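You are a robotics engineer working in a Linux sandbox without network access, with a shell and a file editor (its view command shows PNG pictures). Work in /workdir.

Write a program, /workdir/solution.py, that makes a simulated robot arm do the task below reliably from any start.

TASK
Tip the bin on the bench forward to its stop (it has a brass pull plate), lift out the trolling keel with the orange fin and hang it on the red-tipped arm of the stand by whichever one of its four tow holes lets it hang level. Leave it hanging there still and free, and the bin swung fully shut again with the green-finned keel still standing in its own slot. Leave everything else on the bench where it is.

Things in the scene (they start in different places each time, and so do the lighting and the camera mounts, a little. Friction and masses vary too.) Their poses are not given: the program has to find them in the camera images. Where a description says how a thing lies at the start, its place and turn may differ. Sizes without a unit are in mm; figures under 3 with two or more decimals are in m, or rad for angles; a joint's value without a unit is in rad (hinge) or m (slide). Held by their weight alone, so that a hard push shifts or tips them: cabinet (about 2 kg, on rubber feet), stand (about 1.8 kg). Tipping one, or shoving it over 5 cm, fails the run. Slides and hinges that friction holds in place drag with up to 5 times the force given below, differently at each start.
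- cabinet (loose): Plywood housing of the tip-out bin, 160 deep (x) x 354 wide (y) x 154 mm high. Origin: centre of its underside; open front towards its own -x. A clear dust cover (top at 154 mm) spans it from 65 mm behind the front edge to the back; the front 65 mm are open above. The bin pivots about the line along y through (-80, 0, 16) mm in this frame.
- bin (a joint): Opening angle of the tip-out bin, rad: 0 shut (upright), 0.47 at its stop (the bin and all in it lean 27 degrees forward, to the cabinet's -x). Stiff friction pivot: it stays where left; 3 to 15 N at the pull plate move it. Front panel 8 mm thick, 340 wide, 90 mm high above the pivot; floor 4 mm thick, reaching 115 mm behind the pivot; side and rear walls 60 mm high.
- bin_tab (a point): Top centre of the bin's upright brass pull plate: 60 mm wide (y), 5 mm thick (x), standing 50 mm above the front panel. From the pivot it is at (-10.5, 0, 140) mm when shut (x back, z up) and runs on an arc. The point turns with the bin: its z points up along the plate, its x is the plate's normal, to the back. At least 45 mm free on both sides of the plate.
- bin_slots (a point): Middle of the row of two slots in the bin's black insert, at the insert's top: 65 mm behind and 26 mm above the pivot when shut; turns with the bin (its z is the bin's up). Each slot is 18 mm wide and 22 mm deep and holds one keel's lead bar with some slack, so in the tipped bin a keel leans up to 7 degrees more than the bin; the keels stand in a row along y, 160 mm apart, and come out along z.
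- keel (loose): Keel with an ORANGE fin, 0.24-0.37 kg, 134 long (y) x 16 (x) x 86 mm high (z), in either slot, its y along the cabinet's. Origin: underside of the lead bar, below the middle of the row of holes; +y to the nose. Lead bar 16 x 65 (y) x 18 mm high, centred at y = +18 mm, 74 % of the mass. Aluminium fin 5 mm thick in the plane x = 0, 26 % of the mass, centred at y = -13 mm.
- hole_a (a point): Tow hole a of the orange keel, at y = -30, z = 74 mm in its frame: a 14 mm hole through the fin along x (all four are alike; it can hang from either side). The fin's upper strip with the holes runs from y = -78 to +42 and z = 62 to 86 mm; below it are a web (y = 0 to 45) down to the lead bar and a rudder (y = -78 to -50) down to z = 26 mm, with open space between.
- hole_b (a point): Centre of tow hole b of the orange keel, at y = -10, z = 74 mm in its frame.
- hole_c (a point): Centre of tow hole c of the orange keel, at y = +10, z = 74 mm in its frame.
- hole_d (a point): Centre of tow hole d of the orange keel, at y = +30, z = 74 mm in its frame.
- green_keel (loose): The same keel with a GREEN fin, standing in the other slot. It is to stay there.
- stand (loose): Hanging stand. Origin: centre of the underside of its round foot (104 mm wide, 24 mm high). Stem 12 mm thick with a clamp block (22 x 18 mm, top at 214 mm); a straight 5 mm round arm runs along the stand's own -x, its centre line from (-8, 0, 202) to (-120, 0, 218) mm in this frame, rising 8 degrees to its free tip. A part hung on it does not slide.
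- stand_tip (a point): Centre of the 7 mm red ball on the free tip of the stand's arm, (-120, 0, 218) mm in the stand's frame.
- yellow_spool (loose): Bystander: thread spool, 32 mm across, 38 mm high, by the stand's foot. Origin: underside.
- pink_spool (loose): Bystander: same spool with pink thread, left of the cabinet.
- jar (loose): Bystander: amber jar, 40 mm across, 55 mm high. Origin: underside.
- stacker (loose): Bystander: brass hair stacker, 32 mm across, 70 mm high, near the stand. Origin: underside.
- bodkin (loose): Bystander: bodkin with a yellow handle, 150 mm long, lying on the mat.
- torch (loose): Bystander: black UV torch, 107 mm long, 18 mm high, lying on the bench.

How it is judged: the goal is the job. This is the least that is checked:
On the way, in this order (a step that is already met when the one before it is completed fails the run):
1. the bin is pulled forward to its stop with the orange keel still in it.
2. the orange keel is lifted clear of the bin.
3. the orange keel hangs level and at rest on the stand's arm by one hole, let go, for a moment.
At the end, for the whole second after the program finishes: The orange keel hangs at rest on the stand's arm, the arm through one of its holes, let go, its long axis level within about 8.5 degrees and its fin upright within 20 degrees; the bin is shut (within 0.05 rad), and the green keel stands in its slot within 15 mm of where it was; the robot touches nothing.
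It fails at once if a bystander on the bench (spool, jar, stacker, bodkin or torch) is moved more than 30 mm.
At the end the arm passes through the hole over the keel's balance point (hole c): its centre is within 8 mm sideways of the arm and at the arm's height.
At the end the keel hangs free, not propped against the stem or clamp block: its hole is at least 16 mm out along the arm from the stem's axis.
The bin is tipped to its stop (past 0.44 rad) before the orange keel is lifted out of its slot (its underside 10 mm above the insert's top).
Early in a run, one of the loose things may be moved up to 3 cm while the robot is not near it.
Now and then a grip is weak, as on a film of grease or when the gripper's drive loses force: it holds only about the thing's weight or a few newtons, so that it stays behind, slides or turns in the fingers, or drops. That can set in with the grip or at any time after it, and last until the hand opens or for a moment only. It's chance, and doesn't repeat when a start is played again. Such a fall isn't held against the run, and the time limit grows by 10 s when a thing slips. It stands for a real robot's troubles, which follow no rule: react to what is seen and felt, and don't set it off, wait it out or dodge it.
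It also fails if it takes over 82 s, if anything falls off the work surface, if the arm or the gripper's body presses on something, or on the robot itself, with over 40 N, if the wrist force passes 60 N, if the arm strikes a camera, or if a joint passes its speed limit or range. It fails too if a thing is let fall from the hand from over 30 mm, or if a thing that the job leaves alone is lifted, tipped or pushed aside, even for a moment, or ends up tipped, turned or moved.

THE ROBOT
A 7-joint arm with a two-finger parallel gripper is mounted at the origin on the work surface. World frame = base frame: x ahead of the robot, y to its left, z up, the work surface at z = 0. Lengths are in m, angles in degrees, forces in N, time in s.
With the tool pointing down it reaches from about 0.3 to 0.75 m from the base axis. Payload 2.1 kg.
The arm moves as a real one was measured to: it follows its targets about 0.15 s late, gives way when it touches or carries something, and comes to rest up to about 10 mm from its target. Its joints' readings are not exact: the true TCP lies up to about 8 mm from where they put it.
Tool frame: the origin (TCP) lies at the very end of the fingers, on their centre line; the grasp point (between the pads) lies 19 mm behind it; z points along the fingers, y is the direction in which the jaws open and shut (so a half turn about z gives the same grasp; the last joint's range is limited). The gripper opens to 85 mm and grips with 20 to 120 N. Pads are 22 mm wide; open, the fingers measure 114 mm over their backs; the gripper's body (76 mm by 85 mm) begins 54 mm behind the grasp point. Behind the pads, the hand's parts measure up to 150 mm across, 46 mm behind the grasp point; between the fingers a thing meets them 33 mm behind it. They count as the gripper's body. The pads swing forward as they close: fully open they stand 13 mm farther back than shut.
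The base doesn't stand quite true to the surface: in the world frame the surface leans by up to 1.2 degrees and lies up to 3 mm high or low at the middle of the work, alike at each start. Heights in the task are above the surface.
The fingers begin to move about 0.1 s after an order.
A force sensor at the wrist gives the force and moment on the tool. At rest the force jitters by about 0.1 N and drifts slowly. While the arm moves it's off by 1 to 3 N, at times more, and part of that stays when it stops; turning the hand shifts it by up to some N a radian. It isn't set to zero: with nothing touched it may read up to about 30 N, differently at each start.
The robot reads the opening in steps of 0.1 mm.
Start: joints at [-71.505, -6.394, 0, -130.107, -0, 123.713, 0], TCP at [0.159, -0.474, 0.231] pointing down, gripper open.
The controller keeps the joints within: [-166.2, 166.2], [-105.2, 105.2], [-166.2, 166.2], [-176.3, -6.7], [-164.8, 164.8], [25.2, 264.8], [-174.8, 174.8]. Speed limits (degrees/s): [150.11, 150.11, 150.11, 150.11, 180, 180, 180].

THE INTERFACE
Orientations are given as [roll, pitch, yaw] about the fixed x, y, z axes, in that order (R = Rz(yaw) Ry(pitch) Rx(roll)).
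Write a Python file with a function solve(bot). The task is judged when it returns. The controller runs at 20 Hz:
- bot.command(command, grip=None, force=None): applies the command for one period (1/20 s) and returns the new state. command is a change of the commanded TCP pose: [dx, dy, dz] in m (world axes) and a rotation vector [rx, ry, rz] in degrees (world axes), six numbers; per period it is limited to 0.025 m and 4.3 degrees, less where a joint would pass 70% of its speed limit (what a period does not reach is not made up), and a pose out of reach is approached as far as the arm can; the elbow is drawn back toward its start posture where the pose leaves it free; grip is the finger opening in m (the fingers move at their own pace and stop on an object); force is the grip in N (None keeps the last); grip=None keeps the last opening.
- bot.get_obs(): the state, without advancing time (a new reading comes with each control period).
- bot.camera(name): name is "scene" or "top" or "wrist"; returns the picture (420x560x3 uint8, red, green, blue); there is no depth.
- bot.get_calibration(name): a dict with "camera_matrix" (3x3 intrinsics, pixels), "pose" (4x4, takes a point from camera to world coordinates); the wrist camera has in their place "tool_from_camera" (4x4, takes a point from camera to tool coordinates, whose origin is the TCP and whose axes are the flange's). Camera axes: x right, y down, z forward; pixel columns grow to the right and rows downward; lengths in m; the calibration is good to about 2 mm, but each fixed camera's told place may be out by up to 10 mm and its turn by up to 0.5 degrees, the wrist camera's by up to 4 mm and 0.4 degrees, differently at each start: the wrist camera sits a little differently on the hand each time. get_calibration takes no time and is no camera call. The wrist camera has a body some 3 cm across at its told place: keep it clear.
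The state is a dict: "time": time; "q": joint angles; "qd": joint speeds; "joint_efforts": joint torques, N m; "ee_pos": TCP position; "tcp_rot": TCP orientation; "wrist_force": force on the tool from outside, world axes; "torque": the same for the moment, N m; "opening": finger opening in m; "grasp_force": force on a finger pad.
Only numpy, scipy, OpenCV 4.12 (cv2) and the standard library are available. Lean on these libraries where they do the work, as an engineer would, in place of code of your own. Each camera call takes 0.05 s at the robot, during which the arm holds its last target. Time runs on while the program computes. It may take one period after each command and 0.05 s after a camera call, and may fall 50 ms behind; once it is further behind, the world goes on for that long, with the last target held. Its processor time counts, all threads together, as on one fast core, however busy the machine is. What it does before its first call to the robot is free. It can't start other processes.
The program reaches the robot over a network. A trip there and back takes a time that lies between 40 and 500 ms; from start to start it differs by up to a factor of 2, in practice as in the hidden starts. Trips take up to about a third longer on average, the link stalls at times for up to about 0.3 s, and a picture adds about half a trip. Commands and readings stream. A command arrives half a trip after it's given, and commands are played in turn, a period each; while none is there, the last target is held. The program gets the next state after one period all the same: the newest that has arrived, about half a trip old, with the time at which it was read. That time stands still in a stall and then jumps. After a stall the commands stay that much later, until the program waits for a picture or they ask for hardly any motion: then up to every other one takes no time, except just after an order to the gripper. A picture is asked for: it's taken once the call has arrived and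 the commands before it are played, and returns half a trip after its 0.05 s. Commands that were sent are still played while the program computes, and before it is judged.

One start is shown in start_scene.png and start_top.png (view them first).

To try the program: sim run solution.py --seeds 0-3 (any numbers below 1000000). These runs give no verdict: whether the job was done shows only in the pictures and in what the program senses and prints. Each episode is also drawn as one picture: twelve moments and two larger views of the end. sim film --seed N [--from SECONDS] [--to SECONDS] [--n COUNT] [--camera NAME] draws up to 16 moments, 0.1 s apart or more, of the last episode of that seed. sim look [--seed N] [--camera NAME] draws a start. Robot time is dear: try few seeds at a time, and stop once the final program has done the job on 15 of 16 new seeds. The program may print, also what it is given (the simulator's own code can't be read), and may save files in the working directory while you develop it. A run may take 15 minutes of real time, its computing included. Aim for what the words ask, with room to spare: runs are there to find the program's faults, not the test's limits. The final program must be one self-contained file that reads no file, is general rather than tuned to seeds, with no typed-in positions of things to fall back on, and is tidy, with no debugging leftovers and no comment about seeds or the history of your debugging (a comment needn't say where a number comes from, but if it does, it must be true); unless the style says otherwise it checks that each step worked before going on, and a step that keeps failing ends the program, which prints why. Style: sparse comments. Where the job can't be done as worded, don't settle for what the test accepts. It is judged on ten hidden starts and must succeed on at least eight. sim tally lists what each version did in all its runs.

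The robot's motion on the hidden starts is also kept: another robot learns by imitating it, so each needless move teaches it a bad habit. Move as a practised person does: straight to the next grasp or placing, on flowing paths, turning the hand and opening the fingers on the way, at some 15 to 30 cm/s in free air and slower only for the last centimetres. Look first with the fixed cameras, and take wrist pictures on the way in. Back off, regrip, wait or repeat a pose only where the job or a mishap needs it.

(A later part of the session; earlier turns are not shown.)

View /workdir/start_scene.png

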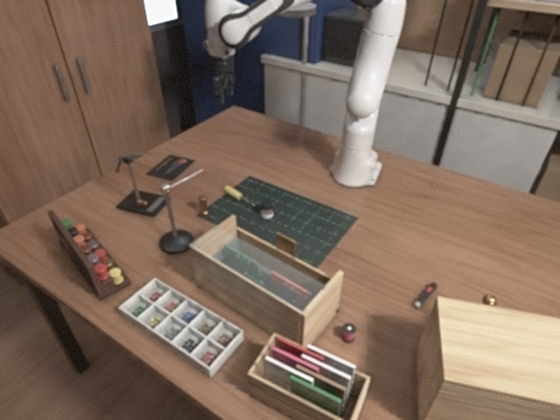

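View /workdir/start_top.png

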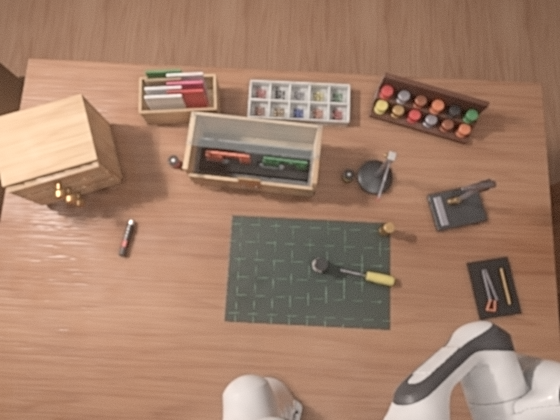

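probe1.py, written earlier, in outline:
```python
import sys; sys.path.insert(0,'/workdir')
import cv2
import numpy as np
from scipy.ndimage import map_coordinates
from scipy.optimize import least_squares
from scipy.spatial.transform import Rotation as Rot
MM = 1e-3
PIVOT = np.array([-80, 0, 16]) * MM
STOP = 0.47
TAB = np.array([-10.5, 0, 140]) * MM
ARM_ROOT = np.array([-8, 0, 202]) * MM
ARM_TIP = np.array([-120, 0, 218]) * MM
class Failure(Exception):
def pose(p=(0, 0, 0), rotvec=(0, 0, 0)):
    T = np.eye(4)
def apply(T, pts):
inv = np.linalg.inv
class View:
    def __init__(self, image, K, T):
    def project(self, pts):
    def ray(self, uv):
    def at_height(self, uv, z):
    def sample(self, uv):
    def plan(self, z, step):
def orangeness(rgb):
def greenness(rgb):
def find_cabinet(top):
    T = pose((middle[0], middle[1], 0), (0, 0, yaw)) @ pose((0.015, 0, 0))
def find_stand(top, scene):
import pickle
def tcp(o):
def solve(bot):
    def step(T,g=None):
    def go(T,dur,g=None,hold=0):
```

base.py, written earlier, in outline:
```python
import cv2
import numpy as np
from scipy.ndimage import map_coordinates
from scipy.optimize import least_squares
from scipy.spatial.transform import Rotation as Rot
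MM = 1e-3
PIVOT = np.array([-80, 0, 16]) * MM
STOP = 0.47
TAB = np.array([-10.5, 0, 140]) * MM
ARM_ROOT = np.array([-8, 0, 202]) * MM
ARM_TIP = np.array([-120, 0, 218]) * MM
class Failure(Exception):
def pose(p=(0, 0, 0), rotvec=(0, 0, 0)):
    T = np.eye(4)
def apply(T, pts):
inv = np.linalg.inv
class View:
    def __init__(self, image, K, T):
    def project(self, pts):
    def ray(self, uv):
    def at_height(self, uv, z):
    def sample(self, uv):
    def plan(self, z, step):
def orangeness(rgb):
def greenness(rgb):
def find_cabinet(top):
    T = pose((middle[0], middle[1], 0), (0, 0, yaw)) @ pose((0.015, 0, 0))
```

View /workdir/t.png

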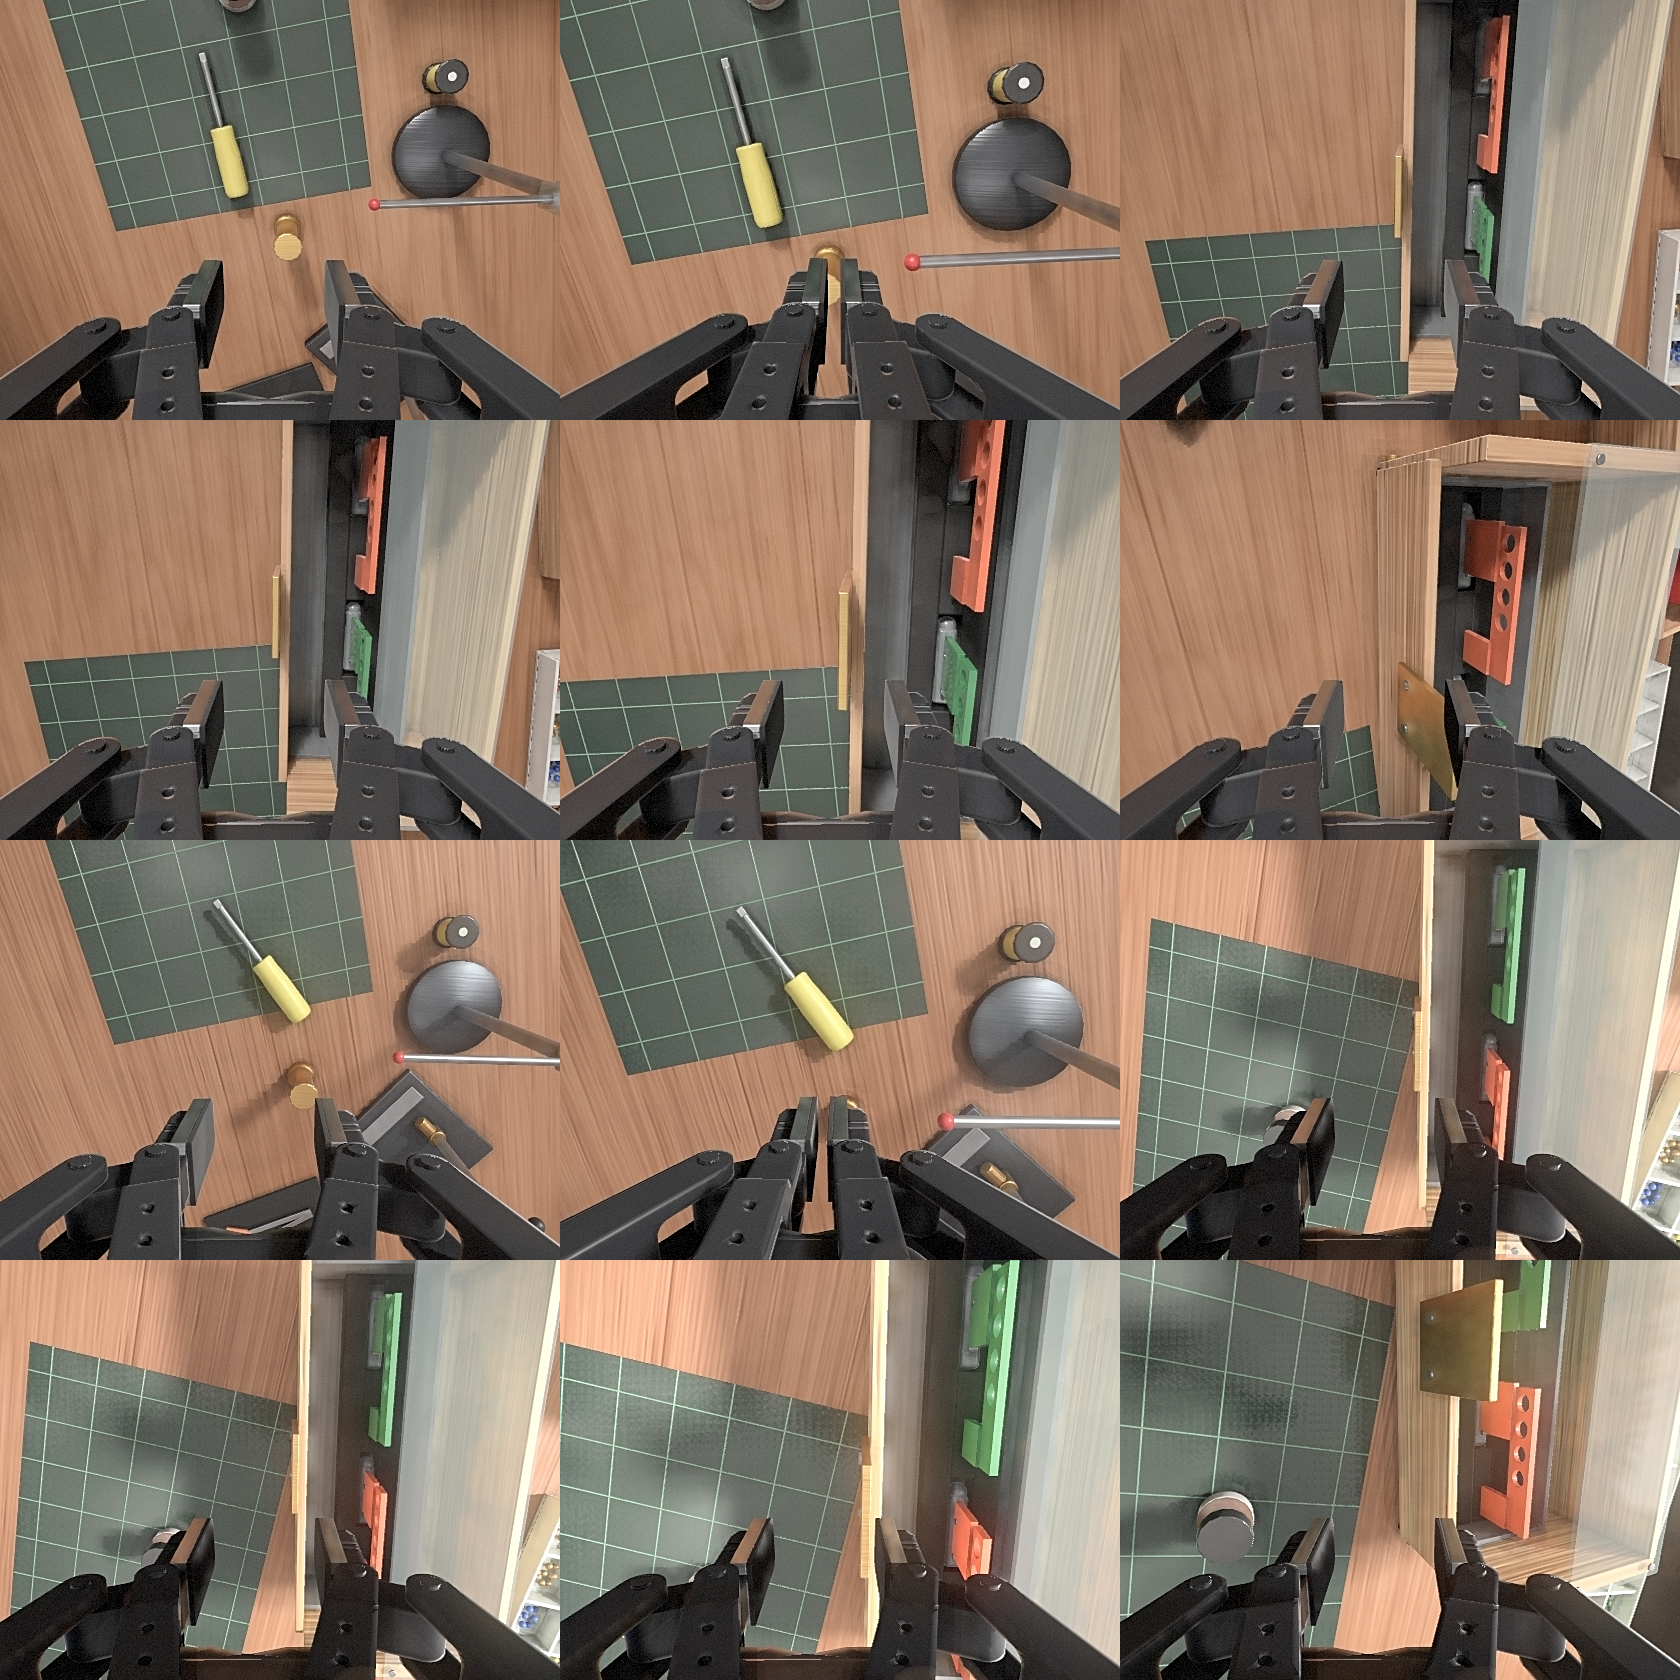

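```bash
cd /workdir; cat > kin.py <<'E'
from probe1 import *
DH=[(0,.333,0),(0,0,-90),(0,.316,90),(.0825,0,90),(-.0825,.384,-90),(0,0,90),(.088,0,90)]
def fk(q,tool=np.eye(4)):
    T=np.eye(4);F=[]
    for (a,d,al),t in zip(DH,q):
        ca,sa,c,s=np.cos(np.radians(al)),np.sin(np.radians(al)),np.cos(t),np.sin(t)
        T=T@np.array([[c,-s,0,a],[s*ca,c*ca,-sa,-d*sa],[s*sa,c*sa,ca,d*ca],[0,0,0,1]]);F.append(T)
    E=T@tool
    J=np.array([np.r_[np.cross(f[:3,2],E[:3,3]-f[:3,3]),f[:3,2]] for f in F]).T
    return E,J
E
cat > t3.py <<'E'
from kin import *
np.set_printoptions(precision=2,suppress=True,linewidth=190)
d=pickle.load(open('data/p0.pkl','rb'));L=d['log']
for i in (0,100,270):
    o=L[i][1];tool=inv(fk(np.radians(o['q']))[0])@tcp(o);print(tool[:3].ravel()*1000)
q0=np.radians([-71.505,-6.394,0,-130.107,0,123.713,0]);q=q0.copy()
for i,(T,o) in enumerate(L):
    for k in range(3):
        E,J=fk(q,tool);e=np.r_[T[:3,3]-E[:3,3],Rot.from_matrix(T[:3,:3]@E[:3,:3].T).as_rotvec()]
        P=np.linalg.pinv(J);q=q+P@e+(np.eye(7)-P@J)@(q0-q)*.03
    if i%4==0:print(i,np.degrees(q),np.degrees(q)-o['q'],o['qd'].round(1))
E
python3 t3.py
```

```text
[1000.     0.    -0.    -0.    -0.  1000.    -0.    -0.     0.     0.  1000.   280.4]
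[1000.    -0.    -0.    -0.     0.  1000.    -0.    -0.     0.     0.  1000.   280.4]
[1000.     0.    -0.    -0.    -0.  1000.     0.     0.     0.    -0.  1000.   280.4]
0 [ -71.5    -6.44    0.   -130.16    0.    123.7     0.01] [ 0.   -0.   -0.    0.   -0.   -0.    0.01] [ 0.   0.  -0.   0.   0.  -0.   0.1]
4 [ -71.34   -6.67    0.25 -130.32    0.03  123.63    0.77] [ 0.17 -0.24  0.24 -0.16  0.03 -0.08  0.77] [ 0.  -0.   0.  -0.  -0.   0.   0.2]
8 [ -70.67   -7.59    1.25 -130.9     0.2   123.3     3.83] [ 0.77 -1.16  1.04 -0.74  0.2  -0.41  3.71] [ 1.5 -0.1  2.7 -0.  -0.   0.   4.8]
12 [ -69.4    -9.17    3.27 -131.78    0.62  122.6     9.79] [ 1.26 -2.68  2.   -1.59  0.62 -1.1   6.95] [ 6.3 -1.6  7.9 -1.   0.   0.  22.2]
16 [ -67.65  -10.95    6.35 -132.42    1.42  121.51   18.32] [ 1.4  -3.41  3.04 -1.73  1.41 -1.75  9.51] [ 9.9 -8.7 12.4 -3.5  0.6 -4.9 37. ]
20 [ -65.65  -12.29   10.19 -132.25    2.5   120.11   28.51] [ 1.12 -2.77  4.03 -0.9   1.96 -1.96 11.19] [12.8 -9.9 15.9 -2.4  3.9 -6.4 47.7]
24 [ -63.71  -12.72   14.27 -131.      3.55  118.61   39.12] [ 0.33 -1.57  4.78  0.5   2.14 -2.24 11.61] [14.4 -6.6 16.9 -0.   4.5 -4.8 53.5]
28 [ -62.05  -12.24   17.95 -128.96    4.22  117.24   48.84] [-0.87 -0.17  5.21  2.19  2.03 -2.78 10.63] [14.2 -1.9 15.   5.4  3.1 -4.9 52.6]
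32 [ -60.76  -11.29   20.7  -126.81    4.42  116.16   56.46] [-2.26  0.83  5.35  2.83  1.84 -2.74  8.41] [12.4  0.  10.6  8.1  1.1 -5.7 44.9]
36 [ -59.87  -10.45   22.26 -125.24    4.37  115.49   61.22] [-3.67  1.62  5.34  2.93  1.72 -2.41  5.39] [10.4  1.4  4.9  6.9  0.  -4.1 32.2]
40 [ -59.4   -10.06   22.76 -124.57    4.28  115.22   63.12] [-5.03  1.34  5.45  2.29  1.63 -2.09  2.36] [ 7.1  4.6 -0.1  5.8 -0.1 -2.  17.2]
44 [ -59.23  -10.01   22.69 -124.5     4.25  115.19   63.33] [-5.73  0.61  5.4   1.51  1.6  -1.8   0.37] [ 2.9  2.5 -1.2  2.5 -0.  -1.   5.7]
48 [ -59.13  -10.     22.59 -124.5     4.23  115.2    63.35] [-6.45  0.39  6.1   1.3   1.58 -1.66 -0.09] [ 5.   0.2 -5.6  0.1 -0.1 -0.4  0.5]
52 [ -59.05   -9.99   22.52 -124.5     4.21  115.2    63.36] [-7.45  0.38  7.12  1.29  1.56 -1.61 -0.19] [ 5.6  0.1 -5.2 -0.   0.  -0.1  0.8]
56 [ -59.     -9.98   22.47 -124.5     4.2   115.21   63.37] [-9.03  0.32  8.62  1.29  1.55 -1.59 -0.35] [ 3.9  0.2 -3.8 -0.  -0.   0.1  0.1]
60 [ -58.87   -9.13   22.62 -124.73    3.9   116.24   63.76] [-9.42  1.12  9.26  1.07  1.25 -0.57 -0.01] [ 3.4  0.7 -3.   0.   0.1 -0.1  0.5]
64 [ -58.4    -6.48   22.93 -125.24    2.89  119.23   64.99] [-9.82  3.06 10.22  0.56  0.24  2.43  0.94] [ 4.8  7.7 -2.7 -0.1  0.  -0.1  2.4]
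68 [ -57.43   -3.1    22.81 -125.53    1.43  122.66   66.57] [-9.87  3.81 10.52  0.27 -1.03  4.44  1.79] [ 5.4 18.1 -1.9 -0.1 -2.8 15.2  4.9]
72 [ -56.25   -1.03   22.06 -125.54    0.47  124.59   67.55] [-9.76  2.14 10.19  0.26 -1.33  3.08  1.79] [ 5.3 16.8 -2.5  0.  -3.2 15.1  4.2]
76 [ -55.33   -0.75   21.2  -125.53    0.33  124.83   67.68] [-9.79  0.25  9.92  0.27 -1.02  1.29  1.34] [ 4.1  4.2 -3.4 -0.  -1.1  4.7  1.4]
80 [ -54.7    -0.75   20.57 -125.53    0.32  124.83   67.69] [-9.92  0.1  10.02  0.15 -0.94  1.07  1.24] [ 3.5 -0.1 -3.6  0.9  0.   0.   0. ]
84 [ -54.26   -0.75   20.14 -125.53    0.31  124.83   67.69] [-10.14   0.11  10.25   0.1   -0.95   1.07   1.24] [ 3.3 -0.1 -3.2 -0.1 -0.1  0.1  0. ]
88 [ -53.93   -0.92   19.88 -125.57    0.38  124.7    67.73] [-10.77  -0.06  10.95   0.06  -0.86   0.95   1.26] [ 2.3  0.  -2.3  0.1  0.1  0.1  0.1]
92 [ -53.73   -1.09   19.76 -125.6     0.45  124.58   67.78] [-10.94  -0.23  11.11  -0.    -0.8    0.82   1.23] [ 2.6 -0.  -1.4  0.5  0.1 -0.   1. ]
96 [ -53.63   -1.09   19.66 -125.6     0.44  124.58   67.78] [-11.39  -0.23  11.43  -0.06  -0.8    0.82   1.1 ] [ 2.5  0.1 -2.7 -0.   0.1 -0.1  0.1]
100 [ -53.52   -1.25   19.63 -125.64    0.51  124.45   67.82] [-11.74  -0.4   11.91  -0.09  -0.73   0.7    1.14] [ 2.4  0.1 -2.6  0.  -0.   0.   0.1]
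104 [ -53.49   -1.42   19.68 -125.67    0.58  124.33   67.86] [-12.25  -0.56  12.4   -0.16  -0.66   0.57   1.13] [ 3.   0.1 -1.5  0.7  0.  -0.   1. ]
108 [ -53.5    -1.42   19.69 -125.67    0.58  124.33   67.86] [-12.78  -0.57  12.78  -0.23  -0.66   0.57   1.  ] [ 2.1 -0.  -2.3 -0.  -0.  -0.   0.1]
112 [ -53.47   -1.59   19.74 -125.7     0.65  124.2    67.9 ] [-13.13  -0.73  13.27  -0.26  -0.59   0.45   1.04] [ 2.   0.1 -2.1 -0.  -0.   0.  -0. ]
116 [ -53.49   -1.76   19.83 -125.74    0.72  124.08   67.93] [-13.58  -0.9   13.7   -0.33  -0.52   0.32   1.02] [ 2.5 -0.2 -1.2  0.6  0.   0.1  1.1]
120 [ -53.53   -1.76   19.88 -125.74    0.72  124.08   67.93] [-14.07  -0.84  14.04  -0.36  -0.52   0.32   0.9 ] [ 1.6 -0.1 -1.9  0.  -0.1  0.  -0. ]
124 [ -53.53   -1.93   19.95 -125.77    0.79  123.95   67.97] [-14.37  -1.01  14.49  -0.39  -0.45   0.19   0.94] [ 1.4 -0.1 -1.6 -0.  -0.  -0.1  0.1]
128 [ -53.57   -2.1    20.07 -125.8     0.87  123.82   68.01] [-14.77  -1.11  14.86  -0.42  -0.38   0.07   0.91] [ 2.1 -1.2 -0.8 -0.1  0.  -0.   1. ]
132 [ -53.63   -2.1    20.13 -125.8     0.87  123.82   68.01] [-15.2   -0.93  15.15  -0.42  -0.37   0.06   0.79] [ 1.3 -0.3 -1.4  0.   0.   0.1  0.2]
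136 [ -53.67   -2.11   20.17 -125.8     0.88  123.82   68.01] [-15.49  -0.94  15.5   -0.42  -0.37   0.06   0.79] [ 1.1  0.  -1.3 -0.  -0.   0.   0.1]
140 [ -53.56   -3.44   20.5  -126.27    1.44  123.04   68.12] [-15.65  -2.26  16.06  -0.9    0.2   -0.72   0.9 ] [ 1.5 -0.1 -0.9  0.1  0.   0.   0.3]
144 [ -53.37   -7.31   21.6  -127.44    3.12  120.6    68.47] [-16.    -5.46  17.21  -2.04   1.94  -2.76   0.8 ] [ 5.6 -8.2  0.  -0.   0.1 -4.9  4.9]
148 [ -53.48  -11.77   23.18 -128.37    5.19  117.44   68.87] [-17.82  -6.89  18.78  -2.57   4.    -3.42  -0.38] [  9.8 -21.4   0.9  -4.4  -0.  -16.9   9.7]
152 [ -54.16  -14.36   24.65 -128.69    6.58  115.44   68.97] [-20.08  -4.93  19.77  -1.76   5.39  -2.14  -2.2 ] [  6.2 -20.9   2.6  -6.    0.  -13.6   8.4]
156 [ -55.18  -14.8    25.7  -128.71    7.03  115.15   68.77] [-21.95  -2.48  20.6   -0.73   5.85  -0.83  -3.5 ] [ 1.8 -7.1 -0.  -4.   0.  -2.3  2.4]
160 [ -55.65  -15.26   26.83 -128.98    7.54  115.11   69.04] [-22.5   -2.59  21.72  -0.56   6.36  -0.82  -3.39] [ 0.  -0.  -0.  -1.4  0.1 -0.1  0.5]
164 [ -54.98  -16.68   28.97 -129.92    8.82  114.97   70.73] [-22.53  -4.    23.85  -1.36   7.64  -0.96  -2.29] [ 8.1 -0.   0.8 -0.8  0.   0.1  7. ]
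168 [ -53.15  -18.7    32.66 -130.96   10.97  114.66   74.31] [-22.86  -5.72  26.36  -1.95   9.76  -1.27  -1.35] [13.8 -3.8 11.2 -4.3  1.4 -0.2 19.4]
172 [ -50.66  -20.06   38.   -130.89   13.39  114.24   79.87] [-23.74  -6.    28.67  -0.91  11.35  -1.62  -0.68] [19.7 -5.7 18.6 -4.4  5.9  0.1 29.2]
176 [ -48.51  -19.35   44.74 -128.72   14.79  113.99   87.15] [-25.98  -4.64  31.23   1.61  11.51  -1.86  -0.07] [23.7 -0.2 22.3  0.1  5.8  0.2 36.6]
180 [ -47.6   -15.94   52.28 -124.66   13.77  114.12   95.52] [-29.82  -1.38  34.27   5.07   9.72  -1.74   0.63] [23.5  4.1 21.7  8.9  1.1  0.  39.2]
184 [ -47.4   -10.17   59.22 -119.99    9.59  114.44  104.21] [-32.73   2.84  38.5    7.73   5.53  -1.41   3.87] [13.  13.4  9.2 14.   0.   0.  22.2]
188 [ -44.91   -3.81   61.99 -116.35    3.69  114.51  111.74] [-33.96   5.12  38.72   7.26  -0.36  -1.34   5.51] [21.4 24.1 12.5 23.6 -1.3  0.  31.8]
192 [ -39.72   -0.67   59.1  -114.68    0.63  114.33  115.15] [-32.49   3.84  34.61   4.65  -2.14  -1.52   3.75] [15.2 18.6 -0.2 18.  -7.6 -0.  17.8]
196 [ -35.65   -0.34   55.27 -114.5     0.31  114.31  115.5 ] [-31.64   0.63  31.8    1.38  -1.02  -1.54   1.26] [ 5.8  1.  -6.4  1.4 -0.5 -0.4  0.3]
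200 [ -32.84   -0.32   52.47 -114.5     0.28  114.31  115.52] [-29.68   0.63  29.96   1.29  -1.04  -1.44   1.27] [ 5.8  0.  -5.8  0.1 -0.1 -0.2 -0.1]
204 [ -30.87   -0.31   50.51 -114.5     0.26  114.31  115.53] [-29.09   0.65  29.34   1.29  -1.05  -1.42   1.29] [ 7.3  0.1 -7.2  0.1 -0.1  0.  -0. ]
208 [ -29.46   -0.16   49.14 -114.75    0.13  114.65  115.62] [-29.56   0.79  29.84   1.04  -1.17  -1.07   1.38] [ 3.   0.  -2.9 -0.   0.1 -0.1 -0. ]
212 [ -28.04    1.02   48.   -116.61   -0.85  117.29  116.34] [-29.07   1.82  29.61  -0.82  -2.1    1.57   2.07] [ 6.   3.  -5.7 -0.3 -0.7 -0.   0.5]
216 [ -25.95    3.42   46.28 -119.42   -2.91  121.75  117.82] [-28.21   3.04  29.06  -2.72  -3.87   5.67   3.35] [ 6.2  9.  -5.9 -9.6 -2.2 10.6  1.5]
220 [ -23.25    5.71   43.75 -121.43   -4.84  125.46  119.18] [-26.75   3.05  27.65  -2.27  -5.26   5.48   4.35] [  6.2  12.7  -5.5 -12.6  -3.   22.8   2. ]
224 [ -20.96    6.38   41.45 -122.03   -5.27  126.71  119.47] [-25.63   1.67  26.44  -0.97  -5.18   2.9    4.31] [ 5.6  6.9 -5.3 -5.8 -1.7 13.3  1.2]
228 [ -19.53    6.26   39.98 -122.04   -5.01  126.74  119.29] [-25.24   1.01  25.99  -0.48  -4.81   1.67   4.05] [ 4.8 -0.1 -4.8 -0.  -0.1  1.8 -0. ]
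232 [ -18.63    6.18   39.06 -122.04   -4.85  126.75  119.18] [-25.27   0.93  25.99  -0.49  -4.65   1.54   3.93] [ 4.5  0.  -4.5  0.  -0.1  0.2 -0. ]
236 [ -18.07    6.13   38.48 -122.05   -4.75  126.75  119.11] [-25.55   0.88  26.27  -0.49  -4.55   1.52   3.86] [ 4.1 -0.  -4.2 -0.1 -0.1  0.1 -0. ]
240 [ -17.69    5.89   38.19 -122.31   -4.68  127.06  119.17] [-26.23   0.64  27.03  -0.75  -4.48   1.81   3.93] [ 1.6  0.  -1.7  0.   0.   0.1 -0.1]
244 [ -17.45    4.     38.85 -124.69   -4.66  129.79  120.21] [-26.58  -1.24  28.16  -3.12  -4.46   4.33   4.88] [ 4.5 -0.  -2.2 -0.5  0.1  3.7  2.4]
248 [ -17.78    0.08   41.42 -129.63   -5.06  135.71  123.07] [-28.27  -4.84  30.88  -6.94  -4.22   8.06   6.19] [ 10.1  -5.7  -0.1 -12.9  -7.8  18.9  14.6]
252 [ -19.63   -4.89   46.68 -135.56   -6.35  143.32  128.02] [-32.84  -7.47  36.13  -8.79  -2.77  10.49   6.62] [ 16.  -16.8   0.8 -26.5 -20.5  31.7  31.1]
256 [ -24.6   -10.29   55.39 -140.55   -7.12  150.4   133.25] [-40.63  -9.24  43.94  -7.95   2.29  10.72   3.75] [ 11.8 -17.9   7.7 -29.7 -38.   34.7  49.5]
260 [ -31.63  -17.01   65.87 -143.7    -1.54  155.36  133.14] [-49.33 -12.93  52.57  -5.86  16.75   9.52  -7.25] [  4.8 -11.9  10.  -21.3 -47.9  25.   56.3]
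264 [ -36.16  -23.34   72.86 -144.76    9.42  157.01  127.12] [-54.31 -17.58  57.78  -3.85  36.45   7.54 -23.3 ] [  0.5  -5.3   6.8  -9.7 -35.8  11.4  40.4]
268 [ -38.99  -27.75   76.61 -144.43   19.33  156.14  120.23] [-57.23 -21.38  60.88  -2.43  51.16   5.35 -35.49] [  0.7  -1.2  -0.   -2.1 -12.    3.   12.8]
272 [ -40.87  -31.39   78.91 -143.87   27.05  154.71  114.74] [-59.13 -24.96  63.17  -1.78  59.84   3.71 -41.99] [-0.1  0.1  0.  -0.  -1.   0.1  1.3]
276 [ -42.14  -34.43   80.33 -143.34   32.85  153.22  110.67] [-60.44 -28.    64.62  -1.25  65.76   2.22 -46.21] [ 1.1 -0.  -0.8  0.  -0.5 -0.2  0.5]
```

```bash
cd /workdir; cat > t4.py <<'E'
from kin import *
import sys
from scipy.linalg import null_space
np.set_printoptions(precision=3,suppress=True,linewidth=190)
tool=pose((0,0,.2804))
for f in sys.argv[1:]:
  L=pickle.load(open(f,'rb'))['log']
  for dl in (1,2,3):
    A=[];b=[]
    for i in range(4,len(L)-1):
        o=L[i][1]
        if abs(L[i+1][1]['time']-L[i-3][1]['time']-.2)>.01: continue
        qd=np.radians(o['qd']);qdd=np.radians(L[i+1][1]['qd']-L[i-1][1]['qd'])/.1
        E,J=fk(np.radians(o['q']),tool);T=L[i-dl][0]
        W=np.diag([1,1,1,.3,.3,.3]);J=W@J
        e=W@np.r_[T[:3,3]-E[:3,3],Rot.from_matrix(T[:3,:3]@E[:3,:3].T).as_rotvec()]
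        st=np.abs(o['qd'])<1
        if st.sum()>4: continue
        N=null_space(J[:,st].T).T if st.any() else np.eye(6)
        A.append(N@np.hstack([J*np.sign(qd),J*qd,J*qdd]));b.append(N@e)
    A=np.vstack(A);b=np.concatenate(b);x=np.linalg.lstsq(A,b,rcond=None)[0]
    print(f,dl,np.degrees(x[:7]),x[7:14],x[14:],np.std(A@x-b)*1e3)
E
python3 t4.py data/p0.pkl data/p1.pkl
```

```text
data/p0.pkl 1 [-0.056  0.345  0.154  0.023  0.698  0.822  0.953] [0.162 0.159 0.096 0.174 0.156 0.193 0.156] [0.013 0.016 0.002 0.015 0.007 0.013 0.007] 3.3549320026027822
data/p0.pkl 2 [-0.104  0.271  0.186 -0.03   0.636  0.804  0.927] [0.121 0.122 0.041 0.135 0.115 0.15  0.109] [ 0.013  0.011 -0.002  0.01   0.003  0.008  0.002] 3.1523777201909717
data/p0.pkl 3 [-0.152  0.213  0.199 -0.076  0.581  0.793  0.911] [ 0.078  0.082 -0.012  0.093  0.072  0.104  0.062] [ 0.012  0.007 -0.005  0.006 -0.     0.004 -0.002] 3.0315892072516797
data/p1.pkl 1 [-0.096  0.246  0.082  0.     0.468  0.785  0.606] [0.171 0.185 0.106 0.193 0.235 0.211 0.177] [0.011 0.017 0.012 0.016 0.009 0.016 0.011] 3.077402556645494
data/p1.pkl 2 [-0.084  0.186  0.087 -0.042  0.468  0.784  0.612] [0.122 0.147 0.058 0.153 0.19  0.168 0.129] [0.005 0.012 0.008 0.011 0.004 0.009 0.005] 2.851592612209758
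data/p1.pkl 3 [-0.074  0.143  0.089 -0.078  0.469  0.786  0.619] [0.072 0.105 0.01  0.109 0.144 0.122 0.079] [ 0.002  0.007  0.006  0.006 -0.001  0.005  0.001] 2.7135100537842938
```

```bash
cd /workdir; sed -i 's/x=np.linalg.lstsq(A,b,rcond=None)\[0\]/x=least_squares(lambda x:A@x-b,np.zeros(A.shape[1]),jac=lambda x:A,loss="cauchy",f_scale=5e-4,x_scale="jac").x/; s/np.std(A@x-b)/np.median(abs(A@x-b))/; s/J\*qdd\]/J*qdd,J]/; s/x\[14:\]/x[14:21],np.degrees(x[21:])/' t4.py; python3 t4.py data/p0.pkl data/p1.pkl
```

```text
data/p0.pkl 1 [ 2.358e+10  2.974e-01  2.541e-01  1.823e-01  5.220e-01  1.061e+00 -1.676e+10] [0.151 0.155 0.076 0.163 0.163 0.175 0.158] [0.011 0.014 0.005 0.012 0.009 0.013 0.008] [-2.358e+10 -1.060e+00 -1.103e+00 -1.004e+00 -4.234e-01  7.946e-01  1.676e+10] 0.9124284360332423
data/p0.pkl 2 [ 782.373    0.422    0.205    0.172    0.348    1.236 -297.121] [0.101 0.088 0.036 0.108 0.127 0.118 0.115] [ 0.012  0.009 -0.001  0.004  0.005  0.006  0.002] [-780.197   -0.629   -2.056   -0.382   -0.632    0.527  298.344] 0.9001745602299562
data/p0.pkl 3 [-20294.754      0.136      0.121      0.05       0.648      0.96   -1924.483] [ 0.044  0.08  -0.007  0.081  0.064  0.086  0.057] [ 0.01   0.004 -0.002  0.004 -0.001  0.002 -0.003] [20295.292    -1.036    -0.397    -1.012    -0.372     0.83   1925.752] 0.7378945215163694
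data/p1.pkl 1 [407226.661      0.739      0.092      0.555      0.539      1.45       0.64 ] [0.134 0.118 0.125 0.133 0.212 0.148 0.177] [0.008 0.016 0.006 0.014 0.014 0.014 0.008] [-407224.455      -0.592      -1.874      -0.166      -0.508       0.537       0.707] 0.8795157214554647
data/p1.pkl 2 [48036.4       0.648     0.108     0.468     0.535     1.394     0.628] [0.086 0.086 0.075 0.099 0.168 0.113 0.129] [0.004 0.011 0.002 0.009 0.009 0.009 0.001] [-48033.987     -0.561     -2.089     -0.179     -0.536      0.519      0.711] 0.8106822430894636
data/p1.pkl 3 [395512.765      0.676      0.104      0.572      0.558      1.2        0.669] [0.038 0.131 0.025 0.119 0.107 0.104 0.079] [ 0.002  0.008  0.002  0.007  0.     0.003 -0.002] [-395510.498      -0.324      -1.967      -0.23       -0.486       0.471       0.587] 0.7137427183795197
```

```bash
cd /workdir; python3 -c "
import pickle,cv2,numpy as np
a=pickle.load(open('data/p0.pkl','rb'))['pics'];b=pickle.load(open('data/p1.pkl','rb'))['pics']
z=lambda im,x,y,w=140,h=210:cv2.resize(im[y:y+h,x:x+w,::-1],None,fx=4,fy=4,interpolation=cv2.INTER_CUBIC)
cv2.imwrite('t.png',np.vstack([np.hstack([z(a[5][0],310,65),z(a[4][0],350,0),z(a[4][0],330,170)]),np.hstack([z(b[5][0],310,80),z(b[4][0],360,5),z(a[1][0],250,180)])]))
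"
```

View /workdir/t.png

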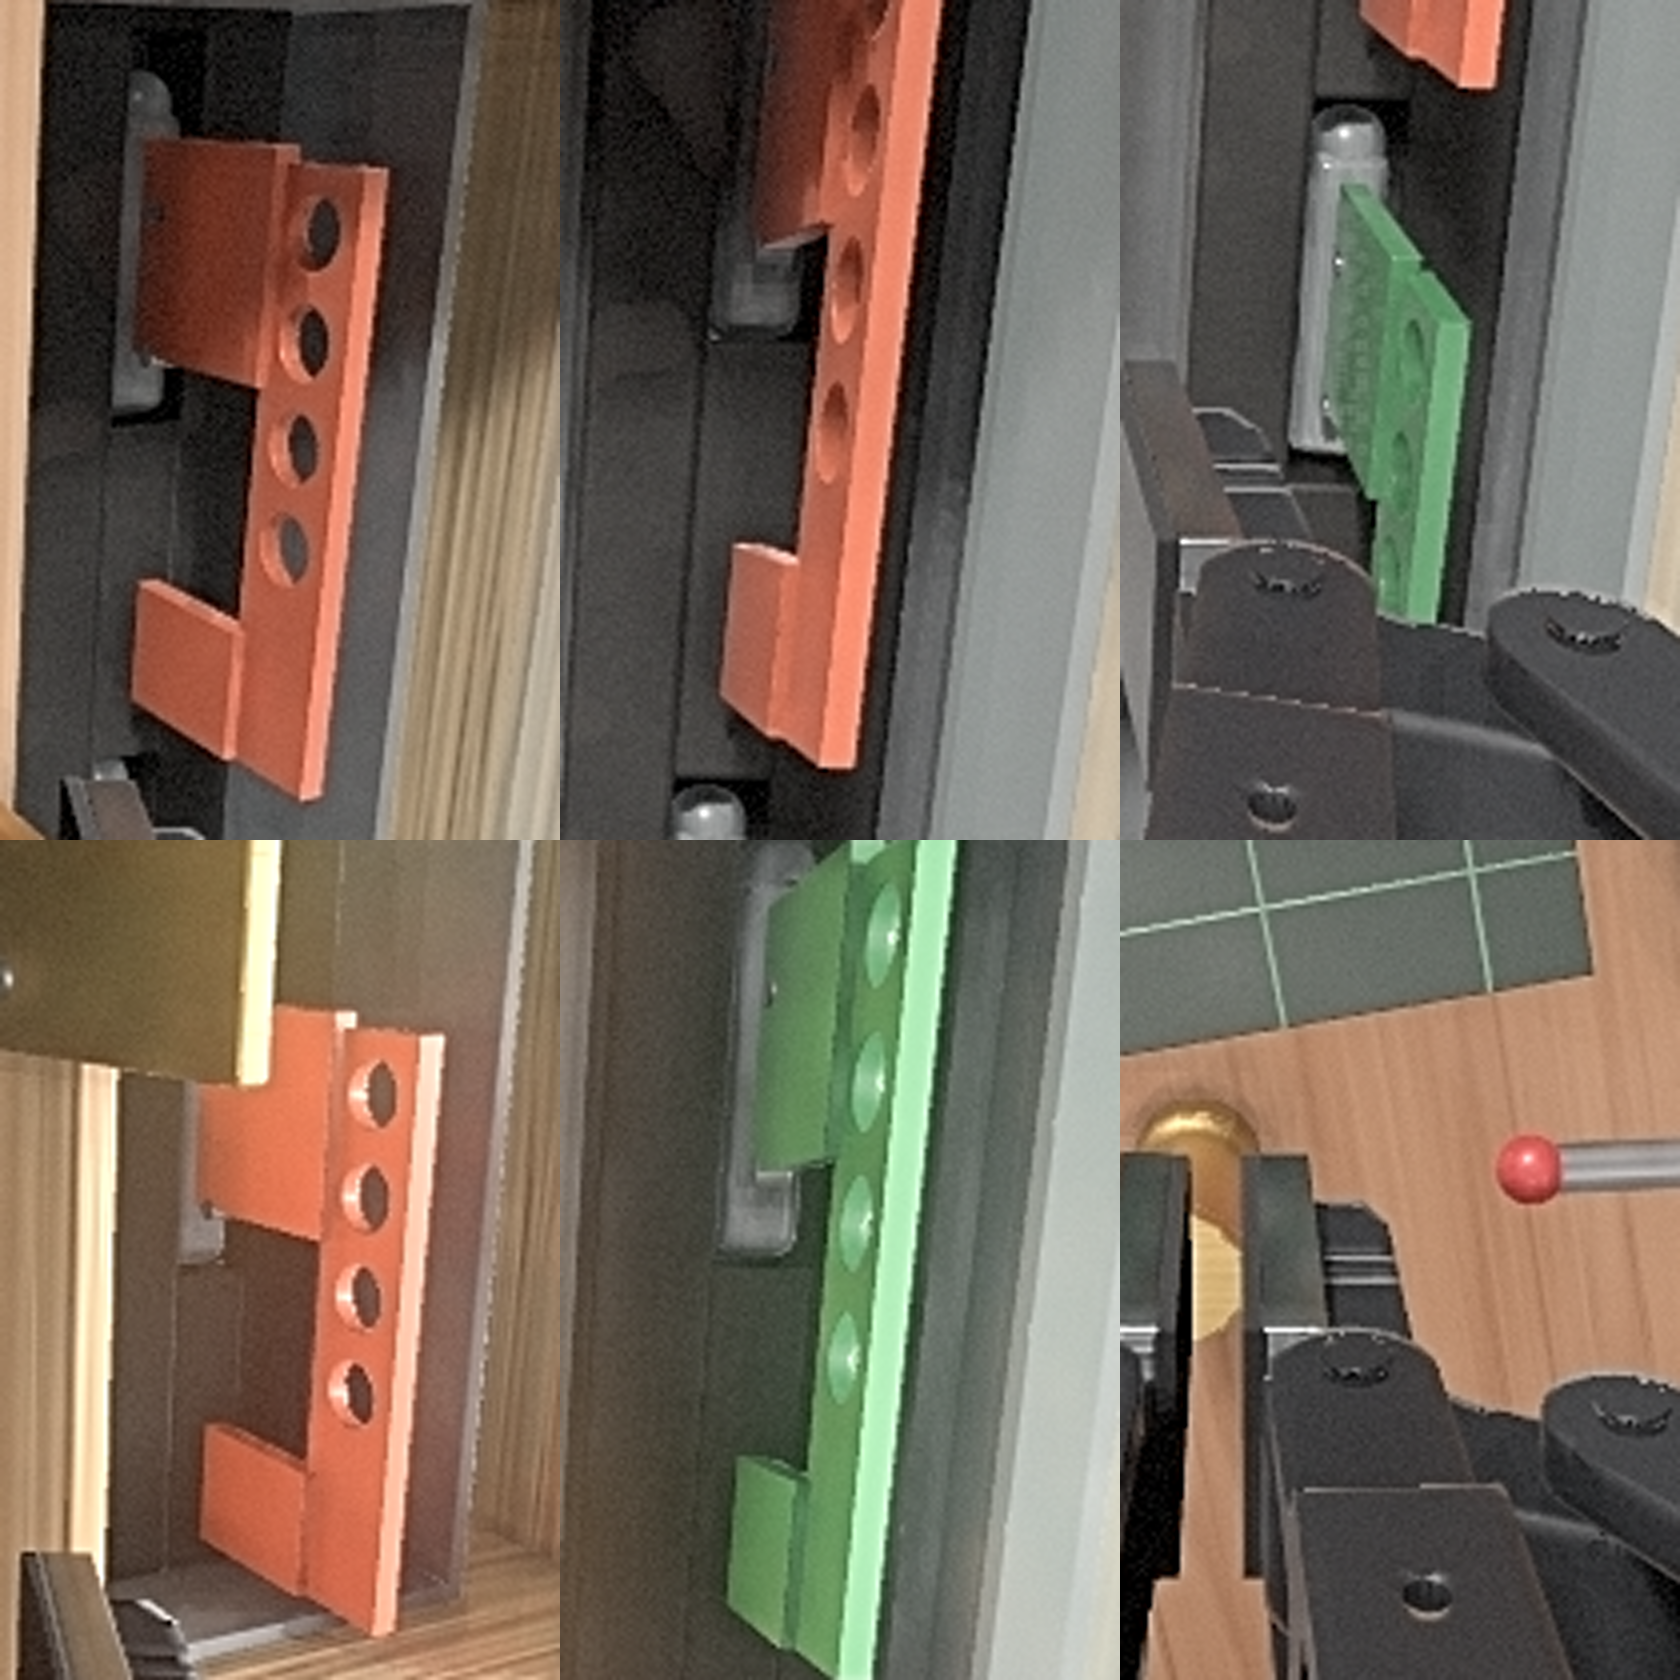

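```bash
cd /workdir; cat > vis.py <<'E'
from base import *
# Keel fin as boxes (half thickness, y0, y1, z0, z1): strip, web, rudder.
FIN = np.array([[2.5, -78, 42, 62, 86], [2.5, 0, 45, 18, 62], [2.5, -78, -50, 26, 62]]) * MM
HOLES = np.array([[0, y, 74] for y in (-30, -10, 10, 30)]) * MM
HOLE_R = 7 * MM


def fin_edges(spacing=2.5 * MM):
    """Points along all edges of the fin, with their tangents."""
    pts, tangents = [], []
    for t, y0, y1, z0, z1 in FIN:
        lo, hi = np.array([-t, y0, z0]), np.array([t, y1, z1])
        for axis, tangent in enumerate(np.eye(3)):
            n = max(3, int((hi - lo)[axis] / spacing))
            run = (np.arange(n) + 1)[:, None] / (n + 1) * tangent
            for corner in ([0, 0, 0], [0, 1, 0], [0, 0, 1], [0, 1, 1]):
                pts.append(lo + (np.roll(corner, axis) + run) * (hi - lo))
                tangents.append(np.tile(tangent, (n, 1)))
    a = np.linspace(0, 2 * np.pi, 16, endpoint=False)
    for centre in HOLES:
        for x in (-FIN[0, 0], FIN[0, 0]):
            pts.append(centre + np.c_[x + 0 * a, HOLE_R * np.cos(a), HOLE_R * np.sin(a)])
            tangents.append(np.c_[0 * a, -np.sin(a), np.cos(a)])
    return np.vstack(pts), np.vstack(tangents)


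EDGE_PTS, EDGE_TANGENTS = fin_edges()


def covers(view, keel, uv):
    """Whether the fin of a keel at this pose covers these pixels."""
    M = inv(keel) @ view.T
    eye, d = M[:3, 3], np.c_[uv, np.ones(len(uv))] @ (M[:3, :3] @ inv(view.K)).T
    d[np.abs(d) < 1e-9] = 1e-9
    hit = np.zeros(len(uv), bool)
    for i, (t, y0, y1, z0, z1) in enumerate(FIN):
        a, b = ([-t, y0, z0] - eye) / d, ([t, y1, z1] - eye) / d
        near, far = np.minimum(a, b).max(1), np.maximum(a, b).min(1)
        solid = near < far
        if i == 0:
            ends = eye + np.stack([near, far])[..., None] * d
            solid &= ~(np.linalg.norm(ends[:, :, None, 1:] - HOLES[:, 1:], axis=-1) < HOLE_R).all(0).any(-1)
        hit |= solid
    return hit


def outline(view, keel):
    """The fin's edge points that lie on its outline: in the keel frame, in pixels, and outward normals."""
    uv = view.project(apply(keel, EDGE_PTS))
    along = view.project(apply(keel, EDGE_PTS + MM * EDGE_TANGENTS)) - uv
    length = np.linalg.norm(along, axis=1, keepdims=True)
    normal = along[:, ::-1] * [1, -1] / np.maximum(length, 1e-9)
    plus, minus, far_plus, far_minus = covers(
        view, keel, np.vstack([uv + k * normal for k in (0.1, -0.1, 2.5, -2.5)])).reshape(4, -1)
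    normal[plus] *= -1
    keep = (plus != minus) & (plus == far_plus) & (minus == far_minus) & (length[:, 0] > 0.15)
    keep &= (uv > 4).all(1) & (uv < np.array(view.image.shape[1::-1]) - 5).all(1)
    return EDGE_PTS[keep], uv[keep], normal[keep]


ORANGE, GREEN = np.float32([1, -0.8, -0.2]), np.float32([-0.7, 1, -0.3])


def find_edges(view, uv, normal, colour, reach):
    """Where the colour falls off most steeply along each normal: offset in pixels, and the fall."""
    s = np.arange(-reach - 1.5, reach + 1.6, 0.5)
    profile = view.sample(uv[:, None] + s[:, None] * normal[:, None]) @ colour
    fall, s = profile[:, :-4] - profile[:, 4:], s[2:-2]
    i = np.argmax(fall[:, 1:-1] * (1 - 0.3 * np.abs(s[1:-1]) / reach), 1) + 1
    a, b, c = (fall[np.arange(len(i)), i + k] for k in (-1, 0, 1))
    return s[i] + 0.5 * np.clip(0.5 * (a - c) / np.minimum(a - 2 * b + c, -1e-3), -1, 1), b


def fit_fins(place, sigma, reaches):
    """Fit fin outlines to pictures. place(x) lists (view, keel pose, colour); x has prior spread sigma."""
    x = np.zeros(len(sigma))
    for reach in reaches:
        found, total = [], 0
        for view, keel, colour in place(x):
            pts, uv, normal = outline(view, keel)
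            total += len(pts)
            offset, fall = find_edges(view, uv, normal, colour, reach) if len(pts) else np.zeros((2, 0))
            ok = fall > 14
            found.append((pts[ok], (uv + offset[:, None] * normal)[ok], normal[ok]))

        def miss(x):
            return np.concatenate([((view.project(apply(keel, pts)) - uv) * normal).sum(1)
                                   for (view, keel, _), (pts, uv, normal) in zip(place(x), found)])

        r = miss(x)
        J = np.stack([(miss(x + 1e-3 * d) - r) / 1e-3 for d in np.diag(sigma)], 1)
        noise, step = 0.3 + 0.12 * reach, np.zeros(len(x))
        for _ in range(8):
            w = 0.3 / (noise ** 2 + (r + J @ step) ** 2)
            H = (J.T * w) @ J + np.eye(len(x))
            step = -np.linalg.solve(H, (J.T * w) @ r + x / sigma)
        x = x + step * sigma
    fit_fins.dbg = (found, r + J @ step, np.sqrt(np.diag(inv(H))) * sigma)
    return x, int((np.abs(r + J @ step) < 1).sum()), total
E
cat > dbg.py <<'E'
from vis import *
import vis,pickle
np.set_printoptions(precision=2,suppress=True,linewidth=190)
def tcp(o):
    T=np.eye(4);T[:3,:3]=Rot.from_euler('xyz',o['tcp_rot'],degrees=True).as_matrix();T[:3,3]=o['ee_pos'];return T
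def draw(view,keels,box=None,f=4):
    uv=np.vstack([outline(view,k)[1] for k in keels])
    im=cv2.resize(view.image[...,::-1],None,fx=f,fy=f,interpolation=cv2.INTER_CUBIC)
    for p in uv: cv2.circle(im,tuple(((p+.5)*f-.5).round().astype(int)),1,(255,255,0),-1)
    if box:
        c=np.clip((uv.min(0)+uv.max(0))/2,np.array(box)/2,np.array([560,420])-np.array(box)/2);x,y=((c-np.array(box)/2)*f).astype(int);im=im[y:y+box[1]*f,x:x+box[0]*f]
    return im
def six(T): return np.r_[T[:3,3]*1e3,Rot.from_matrix(T[:3,:3]).as_rotvec(degrees=True)]
E
cat > t5.py <<'E'
from dbg import *
import time
ims=[]
for s in (0,1):
    d=pickle.load(open(f'data/p{s}.pkl','rb'));c=d['cal']
    for j in (2,3,4,5):
        p=d['pics'][j];v=View(p[0],c['camera_matrix'],tcp(p[2])@c['tool_from_camera'])
        for side,col in((d['side'],ORANGE),(-d['side'],GREEN)):
            K0=d['C']@pose(PIVOT+[.065,side*.08+.016,.004])
            f=lambda x:K0@pose((0,0,.074))@pose(x[:3],x[3:])@pose((0,0,-.074))
            t=time.time();x,n,tot=fit_fins(lambda x:[(v,f(x),col)],np.r_[.01,.01,.01,.03,.05,.05],(20,14,8,4,2,2))
            print(s,j,side,six(inv(d['C'])@f(x)@pose((0,0,.074))),n,tot,np.median(abs(fit_fins.dbg[1])) if n else 0,fit_fins.dbg[2]*np.r_[[1e3]*3,[57]*3],round(time.time()-t,3))
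            if j==5 and col is ORANGE or j==3 and side==1: ims.append(draw(v,[f(x)],(110,230)))
cv2.imwrite('t.png',np.hstack(ims))
E
python3 t5.py
```

View /workdir/t.png

```text
0 2 1 [ -9.84  92.58 103.1   -0.38   0.59  -0.45] 133 165 0.22114116161354208 [0.23 0.24 0.94 0.41 0.3  0.19] 0.013
0 2 -1 [ -9.8  -65.45 100.27  -1.09   1.4   -0.65] 46 169 0.13251189394653695 [1.35 1.73 5.62 1.37 1.57 0.73] 0.012
0 3 1 [-10.99  91.55 103.54  -0.5    0.47  -0.44] 136 165 0.3599636339365335 [0.24 0.28 1.04 0.45 0.32 0.2 ] 0.011
0 3 -1 [-10.76 -66.6  100.52  -1.02   0.89  -0.58] 47 169 0.2353347777034927 [1.42 1.87 6.03 1.33 1.42 0.77] 0.011
0 4 1 [-11.39  93.57 102.72  -1.21   0.12  -0.7 ] 106 135 0.2351988797240729 [0.46 0.44 1.42 0.5  0.33 0.25] 0.011
0 4 -1 [-11.08 -65.26 101.82  -1.7   -0.43  -0.82] 50 172 0.32509739892151845 [1.31 1.76 4.11 1.16 1.1  0.71] 0.011
0 5 1 [-15.38  97.27 104.87   0.24  -0.88  -0.31] 212 233 0.19757805980016663 [0.58 0.16 0.66 0.26 0.32 0.25] 0.012
0 5 -1 [-12.26 -60.75  94.    -0.02   0.04  -0.15] 1 202 0.034961020887512795 [ 7.71  6.55 10.    1.71  2.85  2.83] 0.011
1 2 -1 [  1.23 -72.66  91.7    0.23  -5.78   7.83] 60 165 0.6573002695477479 [2.12 2.92 7.85 1.49 0.43 0.29] 0.011
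1 2 1 [  0.78  80.9  100.14  -0.47  -0.99   0.52] 83 167 0.1280213989667493 [0.32 0.25 1.1  0.87 0.72 0.3 ] 0.011
1 3 -1 [ -2.3  -79.66 112.09  -2.78  -1.11   1.32] 96 166 0.32668917726686825 [1.24 1.62 4.62 0.8  0.4  0.35] 0.011
1 3 1 [ 0.63 96.16 96.77 -0.04 -1.5   0.58] 49 165 0.12415128241337352 [ 2.57 10.    9.32  1.69  1.1   0.52] 0.011
1 4 -1 [ -1.18 -80.45  96.58  -3.78  -3.88  -0.13] 75 153 0.2531342984922633 [1.2  1.73 3.8  0.8  0.34 0.37] 0.011
1 4 1 [ -1.06  82.25 101.57  -2.12   0.12   0.08] 83 163 0.29018062759954444 [0.36 0.45 1.05 0.6  0.39 0.28] 0.011
1 5 -1 [ -1.05 -78.35  97.97  -1.49  -5.5   -0.29] 139 222 0.30455402586140073 [1.04 0.22 1.13 0.45 0.32 0.4 ] 0.012
1 5 1 [-15.  96.  94.   0.   0.   0.] 0 64 0 [10.   10.   10.    1.71  2.85  2.85] 0.011
```

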